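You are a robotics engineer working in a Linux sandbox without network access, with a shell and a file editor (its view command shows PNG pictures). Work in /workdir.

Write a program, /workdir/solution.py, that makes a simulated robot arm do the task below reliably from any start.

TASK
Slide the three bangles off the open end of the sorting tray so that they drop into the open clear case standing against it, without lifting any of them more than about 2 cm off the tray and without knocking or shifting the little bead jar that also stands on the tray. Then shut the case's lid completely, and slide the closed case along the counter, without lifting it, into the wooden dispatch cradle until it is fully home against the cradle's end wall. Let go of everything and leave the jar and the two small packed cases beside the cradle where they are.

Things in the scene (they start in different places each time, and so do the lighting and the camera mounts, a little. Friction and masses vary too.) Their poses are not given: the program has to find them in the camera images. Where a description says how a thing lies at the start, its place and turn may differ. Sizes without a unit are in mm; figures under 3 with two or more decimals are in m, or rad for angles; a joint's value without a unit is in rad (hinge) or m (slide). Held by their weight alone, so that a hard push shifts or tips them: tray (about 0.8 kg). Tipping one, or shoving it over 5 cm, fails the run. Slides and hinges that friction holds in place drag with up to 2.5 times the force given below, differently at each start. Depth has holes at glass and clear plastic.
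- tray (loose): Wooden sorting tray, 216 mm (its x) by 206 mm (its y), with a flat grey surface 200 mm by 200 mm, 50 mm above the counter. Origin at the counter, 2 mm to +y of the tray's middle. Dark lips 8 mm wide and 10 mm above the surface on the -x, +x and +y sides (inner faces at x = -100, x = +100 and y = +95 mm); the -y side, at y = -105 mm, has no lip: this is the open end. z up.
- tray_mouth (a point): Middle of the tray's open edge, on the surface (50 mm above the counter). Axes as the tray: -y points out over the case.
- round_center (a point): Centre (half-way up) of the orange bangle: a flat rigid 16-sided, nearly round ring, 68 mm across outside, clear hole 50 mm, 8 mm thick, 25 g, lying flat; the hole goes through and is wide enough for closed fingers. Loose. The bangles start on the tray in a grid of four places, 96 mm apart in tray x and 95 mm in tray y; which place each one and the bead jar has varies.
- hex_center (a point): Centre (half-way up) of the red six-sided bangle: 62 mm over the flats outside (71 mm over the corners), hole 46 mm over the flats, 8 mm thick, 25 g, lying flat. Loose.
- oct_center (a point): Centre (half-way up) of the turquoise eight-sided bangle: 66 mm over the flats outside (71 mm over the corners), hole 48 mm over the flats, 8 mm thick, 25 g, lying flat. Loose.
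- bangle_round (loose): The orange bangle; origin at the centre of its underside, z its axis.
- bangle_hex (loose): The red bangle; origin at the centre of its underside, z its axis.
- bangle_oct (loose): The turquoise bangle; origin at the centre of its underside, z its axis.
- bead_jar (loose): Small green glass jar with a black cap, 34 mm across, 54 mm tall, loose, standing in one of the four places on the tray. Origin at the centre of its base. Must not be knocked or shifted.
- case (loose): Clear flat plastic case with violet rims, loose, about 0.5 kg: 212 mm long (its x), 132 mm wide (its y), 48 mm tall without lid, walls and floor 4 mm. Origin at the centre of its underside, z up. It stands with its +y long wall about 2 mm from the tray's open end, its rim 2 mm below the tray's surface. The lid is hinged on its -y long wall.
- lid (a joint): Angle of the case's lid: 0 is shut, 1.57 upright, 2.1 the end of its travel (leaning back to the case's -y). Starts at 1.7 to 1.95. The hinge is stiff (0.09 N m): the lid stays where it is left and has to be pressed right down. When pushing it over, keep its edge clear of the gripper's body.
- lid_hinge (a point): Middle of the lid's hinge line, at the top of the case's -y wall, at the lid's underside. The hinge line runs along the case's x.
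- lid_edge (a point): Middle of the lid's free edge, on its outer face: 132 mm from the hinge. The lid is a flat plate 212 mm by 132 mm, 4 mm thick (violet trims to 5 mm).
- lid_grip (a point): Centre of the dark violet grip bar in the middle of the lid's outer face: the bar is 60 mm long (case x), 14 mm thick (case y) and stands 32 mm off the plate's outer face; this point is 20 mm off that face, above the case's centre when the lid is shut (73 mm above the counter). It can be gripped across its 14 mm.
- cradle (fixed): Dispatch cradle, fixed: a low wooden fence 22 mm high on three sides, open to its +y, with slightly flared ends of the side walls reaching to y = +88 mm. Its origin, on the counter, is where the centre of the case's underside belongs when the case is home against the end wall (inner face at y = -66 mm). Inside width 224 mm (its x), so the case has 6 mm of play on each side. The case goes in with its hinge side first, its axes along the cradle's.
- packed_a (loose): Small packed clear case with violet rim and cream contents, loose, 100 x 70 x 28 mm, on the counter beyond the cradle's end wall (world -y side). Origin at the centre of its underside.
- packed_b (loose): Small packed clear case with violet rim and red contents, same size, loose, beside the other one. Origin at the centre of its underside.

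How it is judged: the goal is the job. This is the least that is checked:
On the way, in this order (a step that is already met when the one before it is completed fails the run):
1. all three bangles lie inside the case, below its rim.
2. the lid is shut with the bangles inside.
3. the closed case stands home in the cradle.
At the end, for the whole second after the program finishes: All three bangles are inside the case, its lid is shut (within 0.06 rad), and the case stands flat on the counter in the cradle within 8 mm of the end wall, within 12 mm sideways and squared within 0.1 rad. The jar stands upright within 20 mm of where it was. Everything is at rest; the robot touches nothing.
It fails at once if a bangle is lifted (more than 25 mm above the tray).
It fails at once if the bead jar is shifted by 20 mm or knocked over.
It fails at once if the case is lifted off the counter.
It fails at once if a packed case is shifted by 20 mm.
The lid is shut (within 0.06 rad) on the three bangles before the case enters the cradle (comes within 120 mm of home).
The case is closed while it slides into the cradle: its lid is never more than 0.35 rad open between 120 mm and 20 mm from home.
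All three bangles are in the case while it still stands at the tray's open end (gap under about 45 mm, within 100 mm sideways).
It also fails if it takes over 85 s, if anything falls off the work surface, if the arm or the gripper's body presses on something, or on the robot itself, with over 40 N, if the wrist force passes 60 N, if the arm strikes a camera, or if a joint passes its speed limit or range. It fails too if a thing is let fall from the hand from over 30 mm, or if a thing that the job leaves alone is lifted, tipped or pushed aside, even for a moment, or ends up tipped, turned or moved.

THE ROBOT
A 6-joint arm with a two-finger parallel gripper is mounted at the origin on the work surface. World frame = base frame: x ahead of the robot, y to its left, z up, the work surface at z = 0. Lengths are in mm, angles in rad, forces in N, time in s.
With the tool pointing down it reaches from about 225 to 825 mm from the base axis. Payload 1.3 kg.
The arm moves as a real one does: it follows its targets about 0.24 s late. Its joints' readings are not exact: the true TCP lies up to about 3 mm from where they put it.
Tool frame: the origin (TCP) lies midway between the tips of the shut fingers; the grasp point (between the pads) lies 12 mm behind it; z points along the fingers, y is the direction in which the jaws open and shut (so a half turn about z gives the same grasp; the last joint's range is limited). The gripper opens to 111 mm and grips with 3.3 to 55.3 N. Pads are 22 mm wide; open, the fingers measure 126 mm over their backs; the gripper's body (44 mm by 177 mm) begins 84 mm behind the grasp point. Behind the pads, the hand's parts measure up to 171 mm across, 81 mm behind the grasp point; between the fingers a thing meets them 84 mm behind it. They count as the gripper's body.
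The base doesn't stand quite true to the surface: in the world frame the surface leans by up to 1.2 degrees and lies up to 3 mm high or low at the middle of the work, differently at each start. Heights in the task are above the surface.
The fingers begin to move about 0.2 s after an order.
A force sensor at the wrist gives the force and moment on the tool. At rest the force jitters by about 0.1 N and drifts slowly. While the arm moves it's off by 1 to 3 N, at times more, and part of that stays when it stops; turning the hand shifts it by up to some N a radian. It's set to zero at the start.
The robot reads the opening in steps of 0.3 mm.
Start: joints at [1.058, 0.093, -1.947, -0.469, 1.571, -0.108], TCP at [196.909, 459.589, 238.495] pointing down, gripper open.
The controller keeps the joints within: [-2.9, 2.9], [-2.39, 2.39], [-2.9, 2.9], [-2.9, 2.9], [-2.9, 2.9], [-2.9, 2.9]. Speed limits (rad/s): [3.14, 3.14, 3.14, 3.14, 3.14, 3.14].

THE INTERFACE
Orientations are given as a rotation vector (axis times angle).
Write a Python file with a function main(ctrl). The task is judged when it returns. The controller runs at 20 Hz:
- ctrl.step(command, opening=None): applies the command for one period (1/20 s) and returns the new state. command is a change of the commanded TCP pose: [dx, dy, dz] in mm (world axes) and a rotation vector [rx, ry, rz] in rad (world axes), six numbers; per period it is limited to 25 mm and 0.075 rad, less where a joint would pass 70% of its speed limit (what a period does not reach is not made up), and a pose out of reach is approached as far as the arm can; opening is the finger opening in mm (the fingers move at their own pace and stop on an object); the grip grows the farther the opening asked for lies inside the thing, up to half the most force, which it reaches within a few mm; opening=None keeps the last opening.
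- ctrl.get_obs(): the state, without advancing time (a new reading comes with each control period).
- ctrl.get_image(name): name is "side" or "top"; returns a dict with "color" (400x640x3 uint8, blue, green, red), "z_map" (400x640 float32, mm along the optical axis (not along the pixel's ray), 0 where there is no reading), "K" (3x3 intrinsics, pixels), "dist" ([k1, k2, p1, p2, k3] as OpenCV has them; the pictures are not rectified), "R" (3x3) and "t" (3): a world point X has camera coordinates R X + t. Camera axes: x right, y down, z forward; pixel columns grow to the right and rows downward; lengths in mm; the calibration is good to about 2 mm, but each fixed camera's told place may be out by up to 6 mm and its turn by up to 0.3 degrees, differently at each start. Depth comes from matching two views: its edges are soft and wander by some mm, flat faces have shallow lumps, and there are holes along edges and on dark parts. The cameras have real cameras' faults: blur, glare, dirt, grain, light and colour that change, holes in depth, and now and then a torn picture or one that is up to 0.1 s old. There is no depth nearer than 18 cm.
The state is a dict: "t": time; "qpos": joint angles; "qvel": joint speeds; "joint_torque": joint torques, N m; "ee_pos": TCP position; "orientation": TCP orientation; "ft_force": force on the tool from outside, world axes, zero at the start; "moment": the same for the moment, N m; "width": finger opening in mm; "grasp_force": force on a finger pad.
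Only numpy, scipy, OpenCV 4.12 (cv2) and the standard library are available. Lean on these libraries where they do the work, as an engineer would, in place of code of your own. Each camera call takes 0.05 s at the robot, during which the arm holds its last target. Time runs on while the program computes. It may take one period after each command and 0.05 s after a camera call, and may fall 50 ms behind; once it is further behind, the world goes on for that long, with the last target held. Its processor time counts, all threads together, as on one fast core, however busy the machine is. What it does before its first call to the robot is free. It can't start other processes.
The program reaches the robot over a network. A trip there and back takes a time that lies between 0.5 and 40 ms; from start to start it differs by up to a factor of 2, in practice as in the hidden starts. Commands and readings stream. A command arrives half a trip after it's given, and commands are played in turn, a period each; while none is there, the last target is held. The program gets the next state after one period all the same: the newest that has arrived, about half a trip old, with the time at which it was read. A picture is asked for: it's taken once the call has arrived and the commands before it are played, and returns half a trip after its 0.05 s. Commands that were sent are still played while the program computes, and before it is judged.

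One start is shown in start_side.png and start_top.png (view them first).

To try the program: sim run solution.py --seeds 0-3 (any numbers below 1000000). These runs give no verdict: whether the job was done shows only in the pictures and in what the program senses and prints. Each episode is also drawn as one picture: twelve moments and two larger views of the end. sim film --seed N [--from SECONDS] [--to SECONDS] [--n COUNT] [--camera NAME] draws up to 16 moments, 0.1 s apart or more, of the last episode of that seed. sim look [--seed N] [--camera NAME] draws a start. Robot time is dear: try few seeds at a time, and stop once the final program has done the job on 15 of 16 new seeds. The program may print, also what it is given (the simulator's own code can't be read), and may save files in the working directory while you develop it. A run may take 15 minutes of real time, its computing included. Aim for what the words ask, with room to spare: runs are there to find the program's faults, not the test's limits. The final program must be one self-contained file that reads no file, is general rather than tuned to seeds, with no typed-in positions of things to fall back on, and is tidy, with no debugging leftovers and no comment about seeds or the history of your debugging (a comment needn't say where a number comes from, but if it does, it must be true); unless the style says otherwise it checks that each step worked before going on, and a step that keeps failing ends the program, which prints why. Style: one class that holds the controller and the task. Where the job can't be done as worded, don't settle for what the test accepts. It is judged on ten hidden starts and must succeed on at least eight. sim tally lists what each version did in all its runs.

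View /workdir/start_side.png

View /workdir/start_top.png

```bash
cd /workdir; ls -la; sim --help; sim run --help; sim look --help; sim film --help; nproc; python3 -V; python3 -c "import matplotlib"
```

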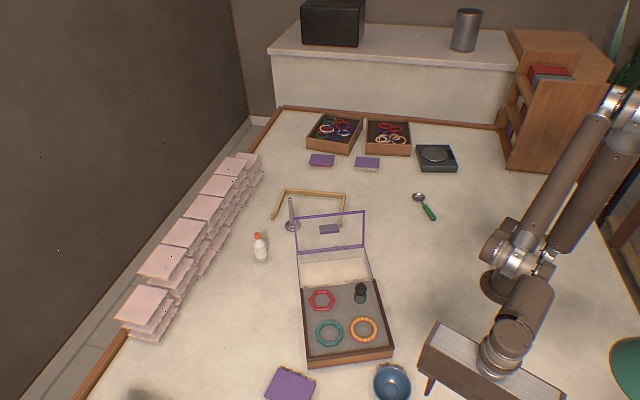

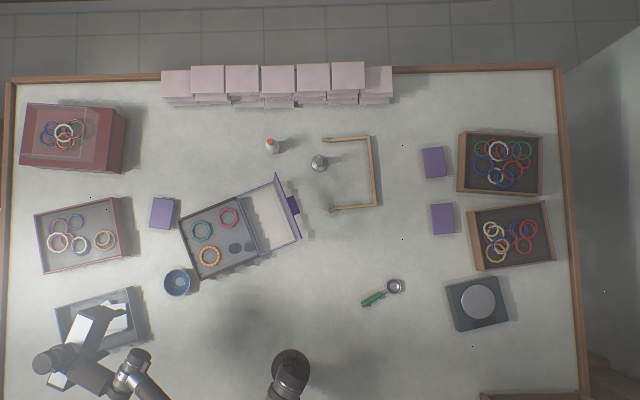

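```text
total 672
drwxr-xr-x  3 agent agent   4096 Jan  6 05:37 .
drwxr-xr-x 23 root  root    4096 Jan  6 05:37 ..
drwxr-xr-x  2 agent agent   4096 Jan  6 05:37 pics
-rw-r--r--  1 agent agent 357381 Jan  1  1970 start_side.png
-rw-r--r--  1 agent agent 315074 Jan  1  1970 start_top.png
usage: sim [-h] {run,look,film,tally} ...

positional arguments:
  {run,look,film,tally}

options:
  -h, --help            show this help message and exit
usage: sim run [-h] [--seeds SEEDS] [--film] program

positional arguments:
  program

options:
  -h, --help     show this help message and exit
  --seeds SEEDS
  --film
usage: sim look [-h] [--seed SEED] [--camera CAMERA]

options:
  -h, --help       show this help message and exit
  --seed SEED
  --camera CAMERA
usage: sim film [-h] [--seed SEED] [--from START] [--to STOP] [--n N]
                [--camera CAMERA]

options:
  -h, --help       show this help message and exit
  --seed SEED
  --from START
  --to STOP
  --n N
  --camera CAMERA
4
Python 3.13.15
Traceback (most recent call last):
  File "<string>", line 1, in <module>
    import matplotlib
ModuleNotFoundError: No module named 'matplotlib'
```

```bash
cd /workdir; python3 -c "
import cv2
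a=cv2.imread('start_top.png')[100:320,140:480];b=cv2.imread('start_side.png')[160:380,160:500]
import numpy as np
cv2.imwrite('z.png',cv2.resize(np.vstack([a,b]),None,fx=3.5,fy=3.5,interpolation=cv2.INTER_CUBIC))"
for s in 0 1 2 3; do sim look --seed $s --camera top; done; sim look --seed 0; ls pics; sim tally
```

View /workdir/z.png

```text
picture: /workdir/pics/look_1.png
picture: /workdir/pics/look_2.png
picture: /workdir/pics/look_3.png
picture: /workdir/pics/look_4.png
picture: /workdir/pics/look_5.png
look_1.png
look_2.png
look_3.png
look_4.png
look_5.png
no runs yet
```

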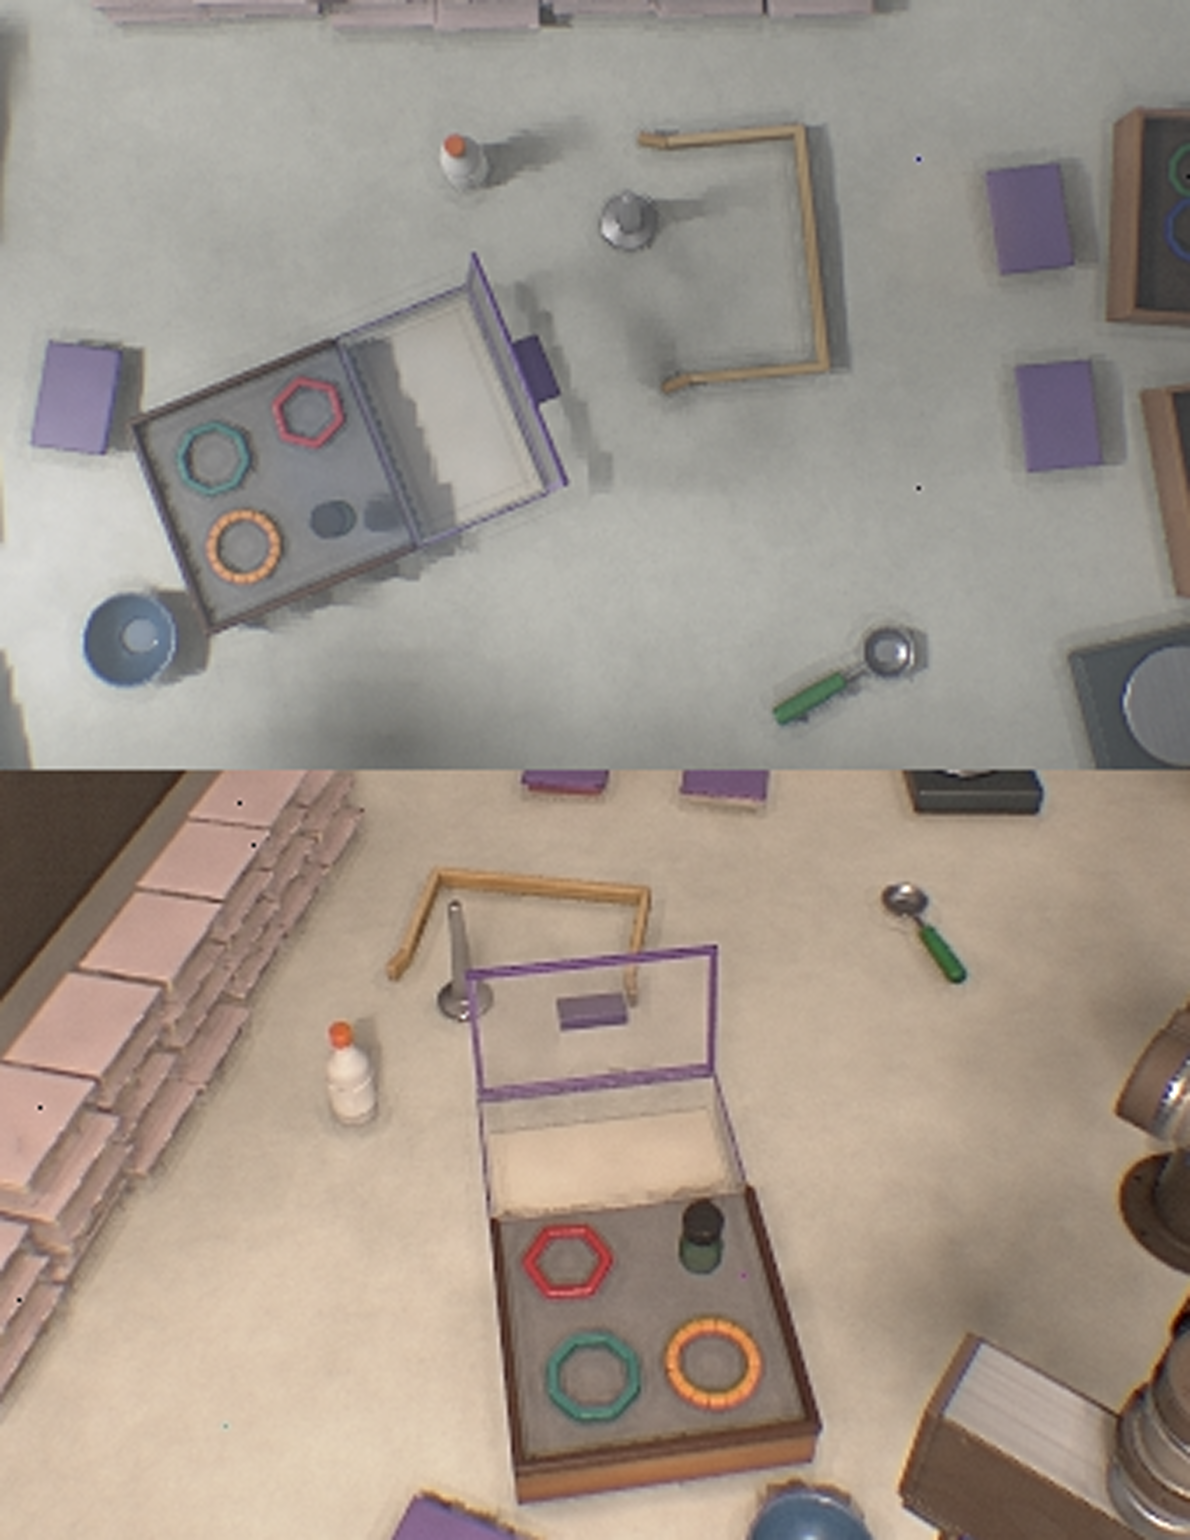

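```bash
cd /workdir; python3 -c "
import cv2,numpy as np
I=[cv2.imread(f'pics/look_{i}.png') for i in range(1,6)]
print([i.shape for i in I])
cv2.imwrite('z.png',np.vstack([np.hstack(I[:2]),np.hstack(I[2:4])]))"
```

View /workdir/z.png

View /workdir/pics/look_5.png

```text
[(400, 640, 3), (400, 640, 3), (400, 640, 3), (400, 640, 3), (400, 640, 3)]
```

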